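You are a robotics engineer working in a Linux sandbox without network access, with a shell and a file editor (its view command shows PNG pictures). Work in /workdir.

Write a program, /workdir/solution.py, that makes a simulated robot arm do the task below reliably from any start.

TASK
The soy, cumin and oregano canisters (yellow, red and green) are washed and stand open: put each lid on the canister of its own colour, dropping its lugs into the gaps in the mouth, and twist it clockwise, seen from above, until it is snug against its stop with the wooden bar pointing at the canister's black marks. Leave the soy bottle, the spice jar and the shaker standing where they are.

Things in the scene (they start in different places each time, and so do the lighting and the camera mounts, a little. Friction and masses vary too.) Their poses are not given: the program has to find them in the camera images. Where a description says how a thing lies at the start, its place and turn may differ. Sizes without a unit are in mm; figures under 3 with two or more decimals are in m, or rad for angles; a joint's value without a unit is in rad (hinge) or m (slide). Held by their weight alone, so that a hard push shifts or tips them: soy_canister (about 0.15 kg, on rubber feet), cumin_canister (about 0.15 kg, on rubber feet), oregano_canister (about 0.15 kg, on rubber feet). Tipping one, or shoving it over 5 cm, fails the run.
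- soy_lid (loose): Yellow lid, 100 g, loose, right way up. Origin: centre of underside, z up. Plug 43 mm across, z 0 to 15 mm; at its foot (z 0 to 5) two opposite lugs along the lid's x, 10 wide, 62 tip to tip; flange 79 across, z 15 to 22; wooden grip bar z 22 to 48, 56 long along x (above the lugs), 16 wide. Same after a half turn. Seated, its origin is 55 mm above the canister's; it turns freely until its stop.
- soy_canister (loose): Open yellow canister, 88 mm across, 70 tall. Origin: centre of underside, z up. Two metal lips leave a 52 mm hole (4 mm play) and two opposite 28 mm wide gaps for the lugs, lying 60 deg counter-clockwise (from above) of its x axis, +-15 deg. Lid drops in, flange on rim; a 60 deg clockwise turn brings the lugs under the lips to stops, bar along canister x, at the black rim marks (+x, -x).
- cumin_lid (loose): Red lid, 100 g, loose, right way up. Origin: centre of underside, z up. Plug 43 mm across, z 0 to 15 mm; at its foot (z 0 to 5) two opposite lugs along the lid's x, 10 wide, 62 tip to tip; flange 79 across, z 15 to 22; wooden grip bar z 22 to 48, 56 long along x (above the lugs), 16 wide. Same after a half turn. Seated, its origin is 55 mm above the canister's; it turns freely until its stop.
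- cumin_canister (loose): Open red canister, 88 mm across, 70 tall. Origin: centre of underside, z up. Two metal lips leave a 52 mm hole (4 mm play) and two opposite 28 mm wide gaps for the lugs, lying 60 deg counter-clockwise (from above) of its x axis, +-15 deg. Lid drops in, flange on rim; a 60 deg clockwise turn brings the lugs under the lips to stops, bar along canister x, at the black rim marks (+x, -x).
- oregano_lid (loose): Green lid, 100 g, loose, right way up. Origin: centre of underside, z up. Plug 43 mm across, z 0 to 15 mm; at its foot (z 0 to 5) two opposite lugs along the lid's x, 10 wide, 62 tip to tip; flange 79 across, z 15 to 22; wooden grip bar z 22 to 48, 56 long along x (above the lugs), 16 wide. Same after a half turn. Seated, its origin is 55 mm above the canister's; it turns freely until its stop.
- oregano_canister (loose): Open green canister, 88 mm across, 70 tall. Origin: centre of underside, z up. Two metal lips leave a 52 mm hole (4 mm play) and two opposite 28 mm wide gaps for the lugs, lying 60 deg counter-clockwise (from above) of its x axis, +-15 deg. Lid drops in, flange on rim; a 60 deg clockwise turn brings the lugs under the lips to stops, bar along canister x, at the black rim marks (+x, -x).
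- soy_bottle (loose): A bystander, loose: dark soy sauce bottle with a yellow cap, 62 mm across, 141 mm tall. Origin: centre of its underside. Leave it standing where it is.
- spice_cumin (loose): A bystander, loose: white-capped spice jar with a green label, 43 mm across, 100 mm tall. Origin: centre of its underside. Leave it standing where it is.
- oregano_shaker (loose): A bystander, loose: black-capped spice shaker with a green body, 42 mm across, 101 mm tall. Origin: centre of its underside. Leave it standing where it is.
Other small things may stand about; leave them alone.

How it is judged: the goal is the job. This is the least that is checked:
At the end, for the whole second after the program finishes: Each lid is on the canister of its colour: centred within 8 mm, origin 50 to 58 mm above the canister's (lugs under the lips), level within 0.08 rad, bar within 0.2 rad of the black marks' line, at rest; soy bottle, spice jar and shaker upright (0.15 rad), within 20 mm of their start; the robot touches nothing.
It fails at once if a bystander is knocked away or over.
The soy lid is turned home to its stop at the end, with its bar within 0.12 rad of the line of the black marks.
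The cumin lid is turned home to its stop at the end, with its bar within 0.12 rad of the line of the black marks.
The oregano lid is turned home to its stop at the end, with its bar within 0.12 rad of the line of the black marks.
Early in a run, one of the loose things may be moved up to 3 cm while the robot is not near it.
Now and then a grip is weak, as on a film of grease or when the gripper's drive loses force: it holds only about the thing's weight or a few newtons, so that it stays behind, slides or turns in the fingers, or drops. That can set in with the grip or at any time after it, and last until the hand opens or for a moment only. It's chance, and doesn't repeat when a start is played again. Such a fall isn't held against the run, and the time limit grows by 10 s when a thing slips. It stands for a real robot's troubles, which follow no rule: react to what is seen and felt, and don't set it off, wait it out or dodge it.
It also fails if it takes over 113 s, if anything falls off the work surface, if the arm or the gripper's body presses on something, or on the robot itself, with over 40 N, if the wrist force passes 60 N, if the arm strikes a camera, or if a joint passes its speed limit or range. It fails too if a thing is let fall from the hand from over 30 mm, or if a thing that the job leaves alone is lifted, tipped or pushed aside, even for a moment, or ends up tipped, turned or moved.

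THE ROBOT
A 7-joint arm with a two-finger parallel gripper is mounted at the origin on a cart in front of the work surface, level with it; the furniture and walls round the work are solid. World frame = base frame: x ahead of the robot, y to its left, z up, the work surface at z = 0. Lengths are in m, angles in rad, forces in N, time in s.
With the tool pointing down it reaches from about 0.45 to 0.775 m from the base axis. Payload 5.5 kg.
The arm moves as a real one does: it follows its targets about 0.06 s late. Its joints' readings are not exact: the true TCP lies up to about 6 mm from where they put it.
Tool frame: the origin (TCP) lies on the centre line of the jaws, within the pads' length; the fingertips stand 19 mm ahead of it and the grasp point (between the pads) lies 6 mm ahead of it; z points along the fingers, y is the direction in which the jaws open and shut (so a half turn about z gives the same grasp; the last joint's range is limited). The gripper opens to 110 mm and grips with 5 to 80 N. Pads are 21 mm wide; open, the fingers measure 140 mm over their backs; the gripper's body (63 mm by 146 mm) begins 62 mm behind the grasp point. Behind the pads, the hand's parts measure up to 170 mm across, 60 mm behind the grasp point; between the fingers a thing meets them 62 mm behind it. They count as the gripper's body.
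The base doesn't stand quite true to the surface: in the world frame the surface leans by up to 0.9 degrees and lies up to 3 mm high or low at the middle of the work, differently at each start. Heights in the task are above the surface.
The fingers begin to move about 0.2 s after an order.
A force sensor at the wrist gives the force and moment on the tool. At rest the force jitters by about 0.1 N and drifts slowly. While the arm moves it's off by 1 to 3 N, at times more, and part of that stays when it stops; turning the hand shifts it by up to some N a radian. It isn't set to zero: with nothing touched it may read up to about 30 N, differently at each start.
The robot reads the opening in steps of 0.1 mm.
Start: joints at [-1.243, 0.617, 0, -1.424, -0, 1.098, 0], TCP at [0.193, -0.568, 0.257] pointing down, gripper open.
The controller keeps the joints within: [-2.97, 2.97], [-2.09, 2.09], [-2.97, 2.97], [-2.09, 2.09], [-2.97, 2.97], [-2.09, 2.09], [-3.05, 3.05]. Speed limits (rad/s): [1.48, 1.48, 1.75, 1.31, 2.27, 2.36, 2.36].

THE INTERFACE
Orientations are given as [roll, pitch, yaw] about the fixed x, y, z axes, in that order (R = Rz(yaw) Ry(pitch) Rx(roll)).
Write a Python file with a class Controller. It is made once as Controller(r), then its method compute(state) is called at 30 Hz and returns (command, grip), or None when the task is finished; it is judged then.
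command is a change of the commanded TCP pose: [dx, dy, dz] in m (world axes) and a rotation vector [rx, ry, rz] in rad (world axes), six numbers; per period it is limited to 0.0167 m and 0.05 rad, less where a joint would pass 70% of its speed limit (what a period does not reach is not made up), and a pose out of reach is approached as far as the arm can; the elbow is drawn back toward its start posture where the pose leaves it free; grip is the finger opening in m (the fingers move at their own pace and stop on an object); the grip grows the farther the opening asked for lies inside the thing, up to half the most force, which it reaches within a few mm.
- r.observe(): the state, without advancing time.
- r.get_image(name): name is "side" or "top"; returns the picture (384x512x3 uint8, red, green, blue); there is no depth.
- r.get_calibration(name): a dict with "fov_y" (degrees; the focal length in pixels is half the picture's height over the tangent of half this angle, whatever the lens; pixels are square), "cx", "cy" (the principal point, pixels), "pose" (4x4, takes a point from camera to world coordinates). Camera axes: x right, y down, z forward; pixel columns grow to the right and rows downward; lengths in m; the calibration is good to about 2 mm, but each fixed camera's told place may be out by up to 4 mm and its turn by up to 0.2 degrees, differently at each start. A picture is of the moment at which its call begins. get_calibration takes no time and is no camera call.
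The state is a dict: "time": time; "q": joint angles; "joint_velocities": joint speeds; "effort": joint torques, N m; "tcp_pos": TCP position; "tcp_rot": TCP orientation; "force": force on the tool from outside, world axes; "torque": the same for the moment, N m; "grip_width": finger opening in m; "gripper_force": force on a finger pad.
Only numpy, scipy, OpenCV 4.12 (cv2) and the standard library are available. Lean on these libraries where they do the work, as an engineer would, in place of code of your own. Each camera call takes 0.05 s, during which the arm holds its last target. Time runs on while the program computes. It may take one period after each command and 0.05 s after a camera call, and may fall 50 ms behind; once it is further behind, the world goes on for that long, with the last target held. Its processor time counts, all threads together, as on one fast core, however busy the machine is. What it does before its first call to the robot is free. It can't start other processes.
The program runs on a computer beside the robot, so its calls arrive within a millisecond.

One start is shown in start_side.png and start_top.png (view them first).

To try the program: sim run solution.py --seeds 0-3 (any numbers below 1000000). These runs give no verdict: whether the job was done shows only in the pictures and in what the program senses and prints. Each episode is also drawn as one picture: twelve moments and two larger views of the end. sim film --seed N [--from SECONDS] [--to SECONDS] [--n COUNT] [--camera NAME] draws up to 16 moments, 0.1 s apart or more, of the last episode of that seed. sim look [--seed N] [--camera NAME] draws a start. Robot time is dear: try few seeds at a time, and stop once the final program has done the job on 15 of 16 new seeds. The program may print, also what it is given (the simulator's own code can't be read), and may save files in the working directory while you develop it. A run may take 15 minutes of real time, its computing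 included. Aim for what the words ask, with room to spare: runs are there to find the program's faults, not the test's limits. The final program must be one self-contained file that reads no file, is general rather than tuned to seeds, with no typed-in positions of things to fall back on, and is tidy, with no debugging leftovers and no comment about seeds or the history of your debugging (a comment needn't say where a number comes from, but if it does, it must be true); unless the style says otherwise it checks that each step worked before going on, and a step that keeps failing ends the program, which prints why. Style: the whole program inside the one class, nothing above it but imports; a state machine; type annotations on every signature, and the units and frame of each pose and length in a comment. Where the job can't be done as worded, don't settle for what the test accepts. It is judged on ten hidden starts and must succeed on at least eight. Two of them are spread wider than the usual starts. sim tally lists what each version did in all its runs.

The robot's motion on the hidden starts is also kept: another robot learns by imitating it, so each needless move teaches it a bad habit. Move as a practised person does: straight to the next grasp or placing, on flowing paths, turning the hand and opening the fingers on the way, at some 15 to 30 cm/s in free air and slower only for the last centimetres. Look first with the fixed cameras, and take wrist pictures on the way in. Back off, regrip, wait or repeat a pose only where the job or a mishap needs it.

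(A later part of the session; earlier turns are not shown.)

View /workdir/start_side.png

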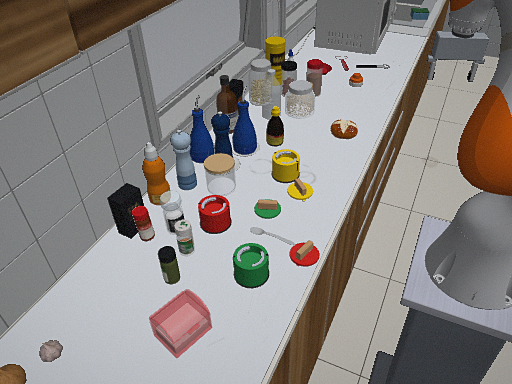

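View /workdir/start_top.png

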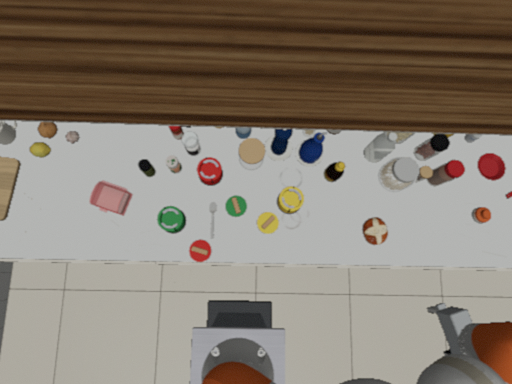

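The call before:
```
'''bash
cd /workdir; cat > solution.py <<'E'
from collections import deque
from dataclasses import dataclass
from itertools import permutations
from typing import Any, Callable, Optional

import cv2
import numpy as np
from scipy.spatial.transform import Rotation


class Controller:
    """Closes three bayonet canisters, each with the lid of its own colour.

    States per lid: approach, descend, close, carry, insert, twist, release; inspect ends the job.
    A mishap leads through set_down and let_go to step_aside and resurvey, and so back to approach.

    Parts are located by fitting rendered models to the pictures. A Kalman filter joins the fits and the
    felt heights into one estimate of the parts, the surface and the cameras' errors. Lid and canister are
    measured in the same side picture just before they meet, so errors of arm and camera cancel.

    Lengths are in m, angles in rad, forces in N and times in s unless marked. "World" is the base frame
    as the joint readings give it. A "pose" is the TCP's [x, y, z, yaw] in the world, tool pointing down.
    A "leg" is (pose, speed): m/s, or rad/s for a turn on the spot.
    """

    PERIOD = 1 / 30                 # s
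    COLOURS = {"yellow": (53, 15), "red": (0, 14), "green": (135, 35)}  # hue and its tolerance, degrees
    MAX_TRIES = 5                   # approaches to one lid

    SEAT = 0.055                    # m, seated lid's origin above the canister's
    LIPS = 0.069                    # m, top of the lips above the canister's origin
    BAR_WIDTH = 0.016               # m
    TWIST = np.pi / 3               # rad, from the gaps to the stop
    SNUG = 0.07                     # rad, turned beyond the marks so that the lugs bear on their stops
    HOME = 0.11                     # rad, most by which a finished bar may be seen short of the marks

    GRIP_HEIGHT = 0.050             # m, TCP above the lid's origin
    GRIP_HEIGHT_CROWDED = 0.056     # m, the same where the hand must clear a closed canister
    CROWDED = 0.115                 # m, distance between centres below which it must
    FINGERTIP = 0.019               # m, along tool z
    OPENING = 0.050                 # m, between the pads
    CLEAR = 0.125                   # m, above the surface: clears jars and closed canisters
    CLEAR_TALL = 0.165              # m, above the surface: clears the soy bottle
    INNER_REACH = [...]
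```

```text
seed 0: ran (30.55 s, 1.17 s of it while the program computed)
  peaks (forces smoothed over 0.04 s; joint_speed as a share of its limit): {'wrist_N': 26.46, 'joint_speed': 0.66}
  printed:
      2.6 side red lid table score 0.87 seen 1.00 ang -0.656 (-0.655) d [-0.1  0.2] sur 0.2
      3.6 side red lid hand score 0.87 seen 0.51 ang 0.050 (-0.655) d [-0.9 -0.2] sur 0.4
      6.2 side red lid hand score 0.84 seen 0.52 ang 0.002 (-0.655) d [-0.7  1.7] sur 0.6
      6.2 side red open table score 0.89 seen 1.00 ang -0.497 (-0.492) d [ 0. -0.] sur 0.1
      8.0 contact err 2.2 mm, inhand [-1.5  0.1 50.6]
      10.9 side yellow lid table score 0.86 seen 1.00 ang 0.159 (0.159) d [0.1 0. ] sur 0.1
      10.9 side red closed table score 0.89 seen 1.00 ang -0.586 (-0.494) d [ 1.7 -0.4] sur 3.5
         marks -0.576
      11.9 side yellow lid hand score 0.88 seen 0.44 ang -0.048 (0.159) d [ 0.6 -2.8] sur 1.5
      14.2 side yellow lid hand score 0.87 seen 0.59 ang 0.007 (0.159) d [-2.5 -3.7] sur 3.2
      14.2 side yellow open table score 0.85 seen 0.99 ang -0.475 (-0.483) d [ 8.9 14.1] sur 23.2
    14.2 s: the yellow canister has moved
    14.2 s: the yellow lid has slid in the fingers
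      15.9 contact err 2.1 mm, inhand [ 3.5 -0.4 48. ]
      18.9 side green lid table score 0.86 seen 1.00 ang 0.547 (0.564) d [0.2 0. ] sur 0.4
      18.9 side yellow closed table score 0.76 seen 0.76 ang 0.957 (-0.475) d [-0.2 -1.5] sur 1.4
         marks -0.475
    18.9 s: the yellow lid does not look home
      20.0 side green lid hand score 0.86 seen 0.58 ang -0.003 (0.557) d [ 0.7 -0.2] sur 0.5
      21.4 side green lid hand score 0.74 seen 0.60 ang 0.018 (0.557) d [-2.1  2.4] sur 1.8
      21.4 side green open table score 0.88 seen 0.99 ang -0.085 (-0.074) d [-0.4  0.3] sur 0.5
      23.1 contact err 0.6 mm, inhand [-1.1  0.1 50.7]
      27.1 side yellow open unknown score 0.81 seen 0.99 ang -0.745 (-0.475) d [-0.4 -0.7] sur 1.0
      27.1 side yellow closed unknown score 0.75 seen 1.00 ang -1.799 (-0.475) d [-0.3 -0.7] sur 0.9
      27.1 side yellow perched unknown score 0.75 seen 0.99 ang 0.041 (-0.475) d [-4.8  9.4] sur 8.8
      28.2 side yellow open unknown score 0.81 seen 1.00 ang -0.764 (-0.475) d [-0.3 -0.8] sur 1.0
      28.2 side yellow closed unknown score 0.75 seen 1.00 ang -1.825 (-0.475) d [-0.2 -0.9] sur 1.0
      28.2 side yellow perched unknown score 0.75 seen 0.99 ang 0.012 (-0.475) d [-4.9  9.7] sur 9.1
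      28.5 side yellow open unknown score 0.81 seen 1.00 ang -0.767 (-0.475) d [-0.4 -0.6] sur 0.9
      28.5 side yellow closed unknown score 0.75 seen 1.00 ang -1.741 (-0.475) d [-0.2 -0.7] sur 0.8
      28.5 side yellow perched unknown score 0.75 seen 0.99 ang -0.008 (-0.475) d [-4.7  9.6] sur 8.9
      28.8 side yellow open unknown score 0.81 seen 1.00 ang -0.774 (-0.475) d [-0.4 -0.7] sur 0.9
      28.8 side yellow closed unknown score 0.75 seen 1.00 ang -1.838 (-0.475) d [-0.3 -0.9] sur 1.1
      28.8 side yellow perched unknown score 0.75 seen 0.99 ang 0.023 (-0.475) d [-4.8  9.7] sur 9.0
      29.0 side yellow open unknown score 0.81 seen 1.00 ang -0.756 (-0.475) d [-0.3 -0.8] sur 1.0
      29.0 side yellow closed unknown score 0.76 seen 1.00 ang -1.918 (-0.475) d [-0.2 -1. ] sur 1.0
      29.0 side yellow perched unknown score 0.76 seen 0.99 ang -0.009 (-0.475) d [-4.8  9.8] sur 9.1
    29.0 s: stopping: cannot find the yellow lid right way up and within reach
seed 1: ran (30.97 s, 0.62 s of it while the program computed)
  peaks (forces smoothed over 0.04 s; joint_speed as a share of its limit): {'wrist_N': 23.83, 'joint_speed': 0.65}
  printed:
      2.0 side green lid table score 0.90 seen 0.52 ang 0.132 (0.065) d [0.2 0.4] sur 0.3
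      3.0 side green lid hand score 0.90 seen 0.23 ang 0.026 (0.067) d [-0.1  2.3] sur 0.4
      5.7 side green lid hand score 0.78 seen 0.56 ang -0.014 (0.067) d [ 4.  -2.1] sur 2.1
      5.7 side green open table score 0.90 seen 1.00 ang -0.231 (-0.233) d [ 0.  -0.1] sur 0.1
      7.4 contact err 2.5 mm, inhand [ 1.9 -0.3 48.3]
      10.2 side red lid table score 0.87 seen 1.00 ang -0.220 (-0.230) d [-0.5  0.9] sur 1.5
      10.2 side green closed table score 0.00 seen 0.21 ang -0.596 (-0.232) d [-2.1  3. ] sur 1.3
      11.2 side red lid hand score 0.88 seen 0.45 ang -0.058 (-0.226) d [-1.1 -2.6] sur 1.1
      13.8 side red lid hand score 0.83 seen 0.54 ang -0.029 (-0.226) d [-3.9 -0.7] sur 2.5
      13.8 side red open table score 0.89 seen 1.00 ang 0.030 (0.049) d [-0.1  0.1] sur 0.2
      15.6 contact err -0.3 mm, inhand [-2.4  0.7 49.5]
      18.8 side yellow lid table score 0.83 seen 1.00 ang 1.556 (1.556) d [ -8.5 -19.1] sur 29.6
    18.8 s: the yellow lid has moved
      18.8 side red closed table score 0.89 seen 0.57 ang -0.256 (0.041) d [-1.1  1.1] sur 1.3
      18.8 side green closed table score 0.69 seen 1.00 ang -1.441 (-0.232) d [ 2.7 -3.8] sur 6.6
         marks -0.524
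    18.8 s: the green lid does not look home
      20.0 side yellow lid hand score 0.87 seen 0.54 ang -0.065 (1.556) d [-0.3  0.5] sur 0.3
      21.6 side yellow lid hand score 0.79 seen 0.54 ang -0.046 (1.556) d [-0.2  0.2] sur 0.1
      21.6 side yellow open table score 0.86 seen 0.90 ang 0.452 (0.460) d [-0.1 -0.2] sur 0.3
      23.5 contact err -0.7 mm, inhand [-0.4  0.  50.2]
      27.6 side green open unknown score 0.76 seen 1.00 ang -0.704 (-0.232) d [ 2.6 -3.6] sur 6.4
      27.6 side green closed unknown score 0.68 seen 1.00 ang -1.341 (-0.232) d [ 2.5 -3.7] sur 6.4
      27.6 side green perched unknown score 0.68 seen 1.00 ang -1.225 (-0.232) d [-1.8  3. ] sur 5.0
      28.9 side green open unknown score 0.76 seen 1.00 ang -0.900 (-0.232) d [ 2.4 -3.4] sur 6.1
      28.9 side green closed unknown score 0.68 seen 1.00 ang -1.374 (-0.232) d [ 2.5 -3.7] sur 6.5
      28.9 side green perched unknown score 0.68 seen 1.00 ang -1.224 (-0.232) d [-1.8  3. ] sur 5.0
      29.1 side green open unknown score 0.76 seen 1.00 ang -0.920 (-0.232) d [ 2.5 -3.5] sur 6.3
      29.1 side green closed unknown score 0.68 seen 1.00 ang -1.334 (-0.232) d [ 2.5 -3.7] sur 6.5
      29.1 side green perched unknown score 0.68 seen 1.00 ang -1.178 (-0.232) d [-1.8  2.9] sur 4.9
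      29.3 side green open unknown score 0.76 seen 1.00 ang -0.912 (-0.232) d [ 2.5 -3.5] sur 6.3
      29.3 side green closed unknown score 0.68 seen 1.00 ang -1.349 (-0.232) d [ 2.5 -3.7] sur 6.4
      29.3 side green perched unknown score 0.68 seen 1.00 ang -1.217 (-0.232) d [-1.8  3. ] sur 5.0
      29.5 side green open unknown score 0.76 seen 1.00 ang -0.908 (-0.232) d [ 2.4 -3.3] sur 6.0
      29.5 side green closed unknown score 0.68 seen 1.00 ang -1.341 (-0.232) d [ 2.5 -3.7] sur 6.4
      29.5 side green perched unknown score 0.68 seen 1.00 ang -1.221 (-0.232) d [-1.8  3. ] sur 5.0
    29.5 s: stopping: cannot find the green lid right way up and within reach
seed 2: ran (54.31 s, 1.31 s of it while the program computed)
  peaks (forces smoothed over 0.04 s; joint_speed as a share of its limit): {'wrist_N': 44.22, 'joint_speed': 0.7}
  printed:
      2.1 side red lid table score 0.88 seen 1.00 ang -0.020 (-0.024) d [0.  0.1] sur 0.1
      3.1 side red lid hand score 0.88 seen 0.58 ang 0.002 (-0.022) d [ 0. -0.] sur 0.0
      4.7 side red lid hand score 0.86 seen 0.60 ang 0.000 (-0.022) d [-0.3 -0.5] sur 0.4
      4.7 side red open table score 0.68 seen 1.00 ang -0.368 (-0.340) d [ 9.2 27.2] sur 38.8
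      4.7 side red open table score 0.68 seen 1.00 ang -0.355 (-0.340) d [ 9.2 27.3] sur 38.9
      5.6 contact err 2.1 mm, inhand [ 0.5  0.1 50.1]
    5.6 s: the red lid met the canister 16 mm above its seat
      5.8 side red lid hand score 0.83 seen 0.57 ang -0.007 (-0.022) d [ 2.  -2.8] sur 2.0
      5.8 side red open table score 0.65 seen 0.86 ang -0.333 (-0.340) d [ 9.1 27.2] sur 35.2
      5.8 side red open table score 0.65 seen 0.86 ang -0.333 (-0.340) d [ 9.1 26.9] sur 34.9
      6.9 contact err 0.3 mm, inhand [ 2.8 -0.2 51.1]
    6.9 s: the red lid met the canister 14 mm above its seat
      12.3 side red open unknown score 0.68 seen 1.00 ang -0.360 (-0.340) d [ 9.1 27.5] sur 39.1
      12.3 side red closed unknown score 0.13 seen 1.00 ang -1.279 (-0.340) d [ 29.7 -18.5] sur 42.6
      12.3 side red perched unknown score 0.56 seen 1.00 ang 0.330 (-0.340) d [ 9.1 27.2] sur 38.6
      12.3 top yellow open table score 0.88 seen 1.00 ang -0.409 (-0.409) d [-0.  0.] sur 0.1
      12.3 top red open table score 0.85 seen 1.00 ang -0.349 (-0.340) d [10.  26.8] sur 40.3
    12.3 s: the red canister has moved
      12.3 top green open table score 0.88 seen 1.00 ang -0.321 (-0.319) d [-0.   0.4] sur 0.6
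      13.8 side red lid table score 0.88 seen 1.00 ang -0.016 (-0.043) d [0.2 0.1] sur 0.3
      14.8 side red lid hand score 0.89 seen 0.58 ang 0.019 (-0.032) d [0.4 0.3] sur 0.3
      16.4 side red lid hand score 0.83 seen 0.62 ang 0.011 (-0.032) d [-0.9  2. ] sur 1.1
      16.4 side red open table score 0.66 seen 1.00 ang -0.371 (-0.349) d [-1.   1.1] sur 1.3
      16.4 side red open table score 0.66 seen 1.00 ang -0.368 (-0.349) d [-1.   1.1] sur 1.3
      18.2 contact err -0.3 mm, inhand [-1.1  0.1 50.7]
      20.9 side yellow lid table score 0.86 seen 1.00 ang 0.063 (0.038) d [0.  0.3] sur 0.3
      20.9 side red closed table score 0.59 seen 0.90 ang -1.790 (-0.349) d [-1.4 -0.2] sur 1.7
    20.9 s: the red lid does not look home
      21.9 side yellow lid hand score 0.86 seen 0.55 ang -0.003 (0.048) d [ 0.1 -0.1] sur 0.1
      23.5 side yellow lid hand score 0.77 seen 0.62 ang 0.008 (0.048) d [-1.7 -0.5] sur 1.6
      23.5 side yellow open table score 0.81 seen 0.95 ang -0.411 (-0.409) d [ 0.  -0.1] sur 0.1
      25.4 contact err -0.4 mm, inhand [ 0.8  0.2 50.7]
      28.7 side green lid table score 0.89 seen 1.00 ang 0.993 (0.971) d [-0.2  0.3] sur 0.5
      28.7 side yellow closed table score 0.69 seen 0.93 ang -1.005 (-0.410) d [-0.3  0.2] sur 0.5
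         marks -0.454
    28.7 s: the yellow lid does not look home
      29.8 side green lid hand score 0.88 seen 0.50 ang -0.001 (0.980) d [2.  0.2] sur 1.4
      31.3 side green lid hand score 0.73 seen 0.51 ang -0.010 (0.980) d [ 1.3 -4. ] sur 3.0
      31.3 side green open table score 0.87 seen 0.99 ang -0.321 (-0.320) d [ 0.1 -0.3] sur 0.5
      33.2 contact err 0.1 mm, inhand [-0.8 -0.6 48.8]
      37.8 side red open unknown score 0.64 seen 1.00 ang -0.874 (-0.349) d [-0.7  0. ] sur 0.9
      37.8 side red closed unknown score 0.61 seen 1.00 ang -1.690 (-0.349) d [-1.1  1. ] sur 1.4
      37.8 side red perched unknown score 0.52 seen 1.00 ang 0.155 (-0.349) d [-3.1  5.6] sur 5.6
      39.5 side green closed table score 0.86 seen 1.00 ang -0.457 (-0.320) d [0.1 1.7] sur 3.1
         marks -0.367
      41.7 side red lid hand score 0.62 seen 0.68 ang -0.083 (-0.419) d [8.5 7.4] sur 7.0
      41.7 side red open table score 0.77 seen 0.75 ang -0.218 (-0.349) d [ 39.8 -51.3] sur 49.4
    41.7 s: the red canister has moved
      43.9 contact err -3.5 mm, inhand [-0.5  0.  50. ]
    43.9 s: the red lid met the canister 10 mm above its seat
      44.1 side red lid hand score 0.61 seen 0.66 ang -0.112 (-0.419) d [ 3.7 17.1] sur 8.7
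      44.1 side red open table score 0.74 seen 0.75 ang -0.294 (-0.218) d [6.4 8.9] sur 11.2
    44.1 s: the red canister has moved
      45.9 contact err 0.1 mm, inhand [ 0.2  0.  48. ]
    45.9 s: the red lid met the canister 14 mm above its seat
      51.0 side red open unknown score 0.00 seen 1.00 ang 1.127 (-0.294) d [ 65.6 -64.7] sur 71.1
      51.0 side red closed unknown score 0.00 seen 1.00 ang 1.072 (-0.294) d [ 57.1 -71.5] sur 67.3
      51.0 side red perched unknown score 0.00 seen 1.00 ang -0.293 (-0.294) d [ 57.  -71.4] sur 66.9
      52.4 side red open unknown score 0.00 seen 1.00 ang -0.151 (-0.294) d [ 82.9 -52.8] sur 84.7
      52.4 side red closed unknown score 0.00 seen 1.00 ang 0.673 (-0.294) d [ 57.8 -72.2] sur 68.0
      52.4 side red perched unknown score 0.00 seen 1.00 ang -0.883 (-0.294) d [ 57.  -72.4] sur 67.4
      52.6 side red open unknown score 0.00 seen 1.00 ang 1.061 (-0.294) d [ 65.3 -64.8] sur 70.9
      52.6 side red closed unknown score 0.00 seen 1.00 ang 1.004 (-0.294) d [ 57.3 -71.6] sur 67.4
      52.6 side red perched unknown score 0.00 seen 1.00 ang 0.152 (-0.294) d [ 56.7 -71.4] sur 66.8
    52.6 s: stopping: cannot find the red lid right way up and within reach
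seed 3: ran (41.21 s, 1.18 s of it while the program computed)
  peaks (forces smoothed over 0.04 s; joint_speed as a share of its limit): {'wrist_N': 40.08, 'joint_speed': 0.56}
  printed:
      2.8 side red lid table score 0.89 seen 0.99 ang 1.425 (1.407) d [-0.1  0.4] sur 0.4
      3.9 side red lid hand score 0.89 seen 0.50 ang -0.048 (1.414) d [-0.2 -0.4] sur 0.2
      5.2 side red lid hand score 0.82 seen 0.55 ang -0.021 (1.414) d [0.9 2.3] sur 1.6
      5.2 side red open table score 0.90 seen 1.00 ang 0.005 (0.025) d [-0.1  0. ] sur 0.2
      7.0 contact err 0.6 mm, inhand [-2.   0.1 50.5]
      9.6 side green lid table score 0.85 seen 1.00 ang -0.152 (-0.145) d [0.1 0.1] sur 0.1
      9.6 side red closed table score 0.90 seen 0.60 ang 0.439 (0.017) d [ 1.3 -0.8] sur 1.5
         marks -0.192
    9.6 s: the red lid does not look home
      10.5 side green lid hand score 0.86 seen 0.53 ang -0.016 (-0.148) d [-0.9 -1.1] sur 0.7
      12.2 side green lid hand score 0.78 seen 0.63 ang 0.023 (-0.148) d [-3.3  1.5] sur 2.4
      12.2 side green open table score 0.91 seen 0.99 ang -0.216 (-0.209) d [ 0.1 -0.2] sur 0.2
      14.0 contact err 0.0 mm, inhand [ 0.1  0.7 51.7]
      17.2 side yellow lid table score 0.86 seen 1.00 ang -0.439 (-0.419) d [-20.2   0.6] sur 37.8
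    17.2 s: the yellow lid has moved
      17.2 side green closed table score 0.00 seen 0.00 ang 0.714 (-0.212) d [-50.   -5.5] sur -1.0
      18.4 side yellow lid hand score 0.89 seen 0.48 ang -0.026 (-0.439) d [1.5 0.9] sur 1.2
      20.6 side yellow lid hand score 0.67 seen 0.55 ang -0.003 (-0.439) d [-0.9 -3.4] sur 1.9
      20.6 side yellow open table score 0.89 seen 0.99 ang 0.073 (0.090) d [ 0.2 -0.2] sur 0.3
      22.2 contact err 0.6 mm, inhand [-0.4  0.3 50.1]
    22.2 s: the yellow lid met the canister 15 mm above its seat
      22.4 side yellow lid hand score 0.72 seen 0.50 ang -0.028 (-0.439) d [ 1.8 -7.1] sur 3.4
      22.4 side yellow open table score 0.85 seen 0.68 ang 0.157 (0.084) d [-1.  2.] sur 2.2
    22.4 s: the yellow lid has slid in the fingers
      24.2 contact err 4.7 mm, inhand [ 2.1  0.3 46. ]
      28.6 side red open unknown score 0.87 seen 1.00 ang -0.884 (0.017) d [ 1.4 -1.1] sur 2.5
      28.6 side red closed unknown score 0.69 seen 1.00 ang 1.502 (0.017) d [ 1.3 -1. ] sur 2.3
      28.6 side red perched unknown score 0.87 seen 1.00 ang -0.084 (0.017) d [-2.1  7.8] sur 9.2
      30.1 side yellow closed table score 0.65 seen 1.00 ang -1.290 (0.090) d [ 1.5 -2.8] sur 4.3
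    30.1 s: the yellow lid does not look home
      30.1 side green closed table score 0.73 seen 1.00 ang -1.779 (-0.212) d [ 0.1 -0.9] sur 1.2
         marks -0.244
    30.1 s: the green lid does not look home
      32.3 side red lid hand score 0.79 seen 0.72 ang -0.030 (-0.080) d [-1.6 19.7] sur 3.8
      32.3 side red open table score 0.85 seen 0.73 ang 0.060 (0.017) d [ 27.1 -62. ] sur 58.6
    32.3 s: the red canister has moved
    32.3 s: the red lid has slid in the fingers
      34.6 contact err -1.2 mm, inhand [-5.3 -0.  60.4]
      38.1 side yellow open unknown score 0.80 seen 1.00 ang -0.582 (0.090) d [ 1.3 -2.5] sur 3.9
      38.1 side yellow closed unknown score 0.65 seen 1.00 ang -1.267 (0.090) d [ 1.4 -2.7] sur 4.1
      38.1 side yellow perched unknown score 0.69 seen 1.00 ang 1.435 (0.090) d [-3.4  4.3] sur 7.4
      39.1 side yellow open unknown score 0.79 seen 1.00 ang -0.604 (0.090) d [ 1.4 -2.6] sur 4.0
      39.1 side yellow closed unknown score 0.65 seen 1.00 ang -1.279 (0.090) d [ 1.4 -2.7] sur 4.1
      39.1 side yellow perched unknown score 0.69 seen 1.00 ang 1.420 (0.090) d [-3.3  4.3] sur 7.3
      39.3 side yellow open unknown score 0.79 seen 1.00 ang -0.582 (0.090) d [ 1.3 -2.5] sur 3.8
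      39.3 side yellow closed unknown score 0.65 seen 1.00 ang -1.287 (0.090) d [ 1.4 -2.7] sur 4.2
      39.3 side yellow perched unknown score 0.70 seen 1.00 ang 1.362 (0.090) d [-3.5  4.3] sur 7.4
      39.5 side yellow open unknown score 0.79 seen 1.00 ang -0.565 (0.090) d [ 1.3 -2.5] sur 3.9
      39.5 side yellow closed unknown score 0.65 seen 1.00 ang -1.307 (0.090) d [ 1.5 -2.8] sur 4.3
      39.5 side yellow perched unknown score 0.70 seen 1.00 ang 1.404 (0.090) d [-3.4  4.3] sur 7.4
      39.7 side yellow open unknown score 0.79 seen 1.00 ang -0.611 (0.090) d [ 1.4 -2.6] sur 4.0
      39.7 side yellow closed unknown score 0.64 seen 1.00 ang -1.123 (0.090) d [ 1.4 -2.6] sur 4.0
      39.7 side yellow perched unknown score 0.66 seen 1.00 ang 1.654 (0.090) d [-3.3  4.1] sur 7.1
    39.7 s: stopping: cannot find the yellow lid right way up and within reach
seed 0 drawn, picture: /workdir/pics/film_21_0.png
seed 1 drawn, picture: /workdir/pics/film_21_1.png
seed 2 drawn, picture: /workdir/pics/film_21_2.png
seed 3 drawn, picture: /workdir/pics/film_21_3.png
4 run

real	2m39.755s
user	0m0.054s
sys	0m0.017s
```

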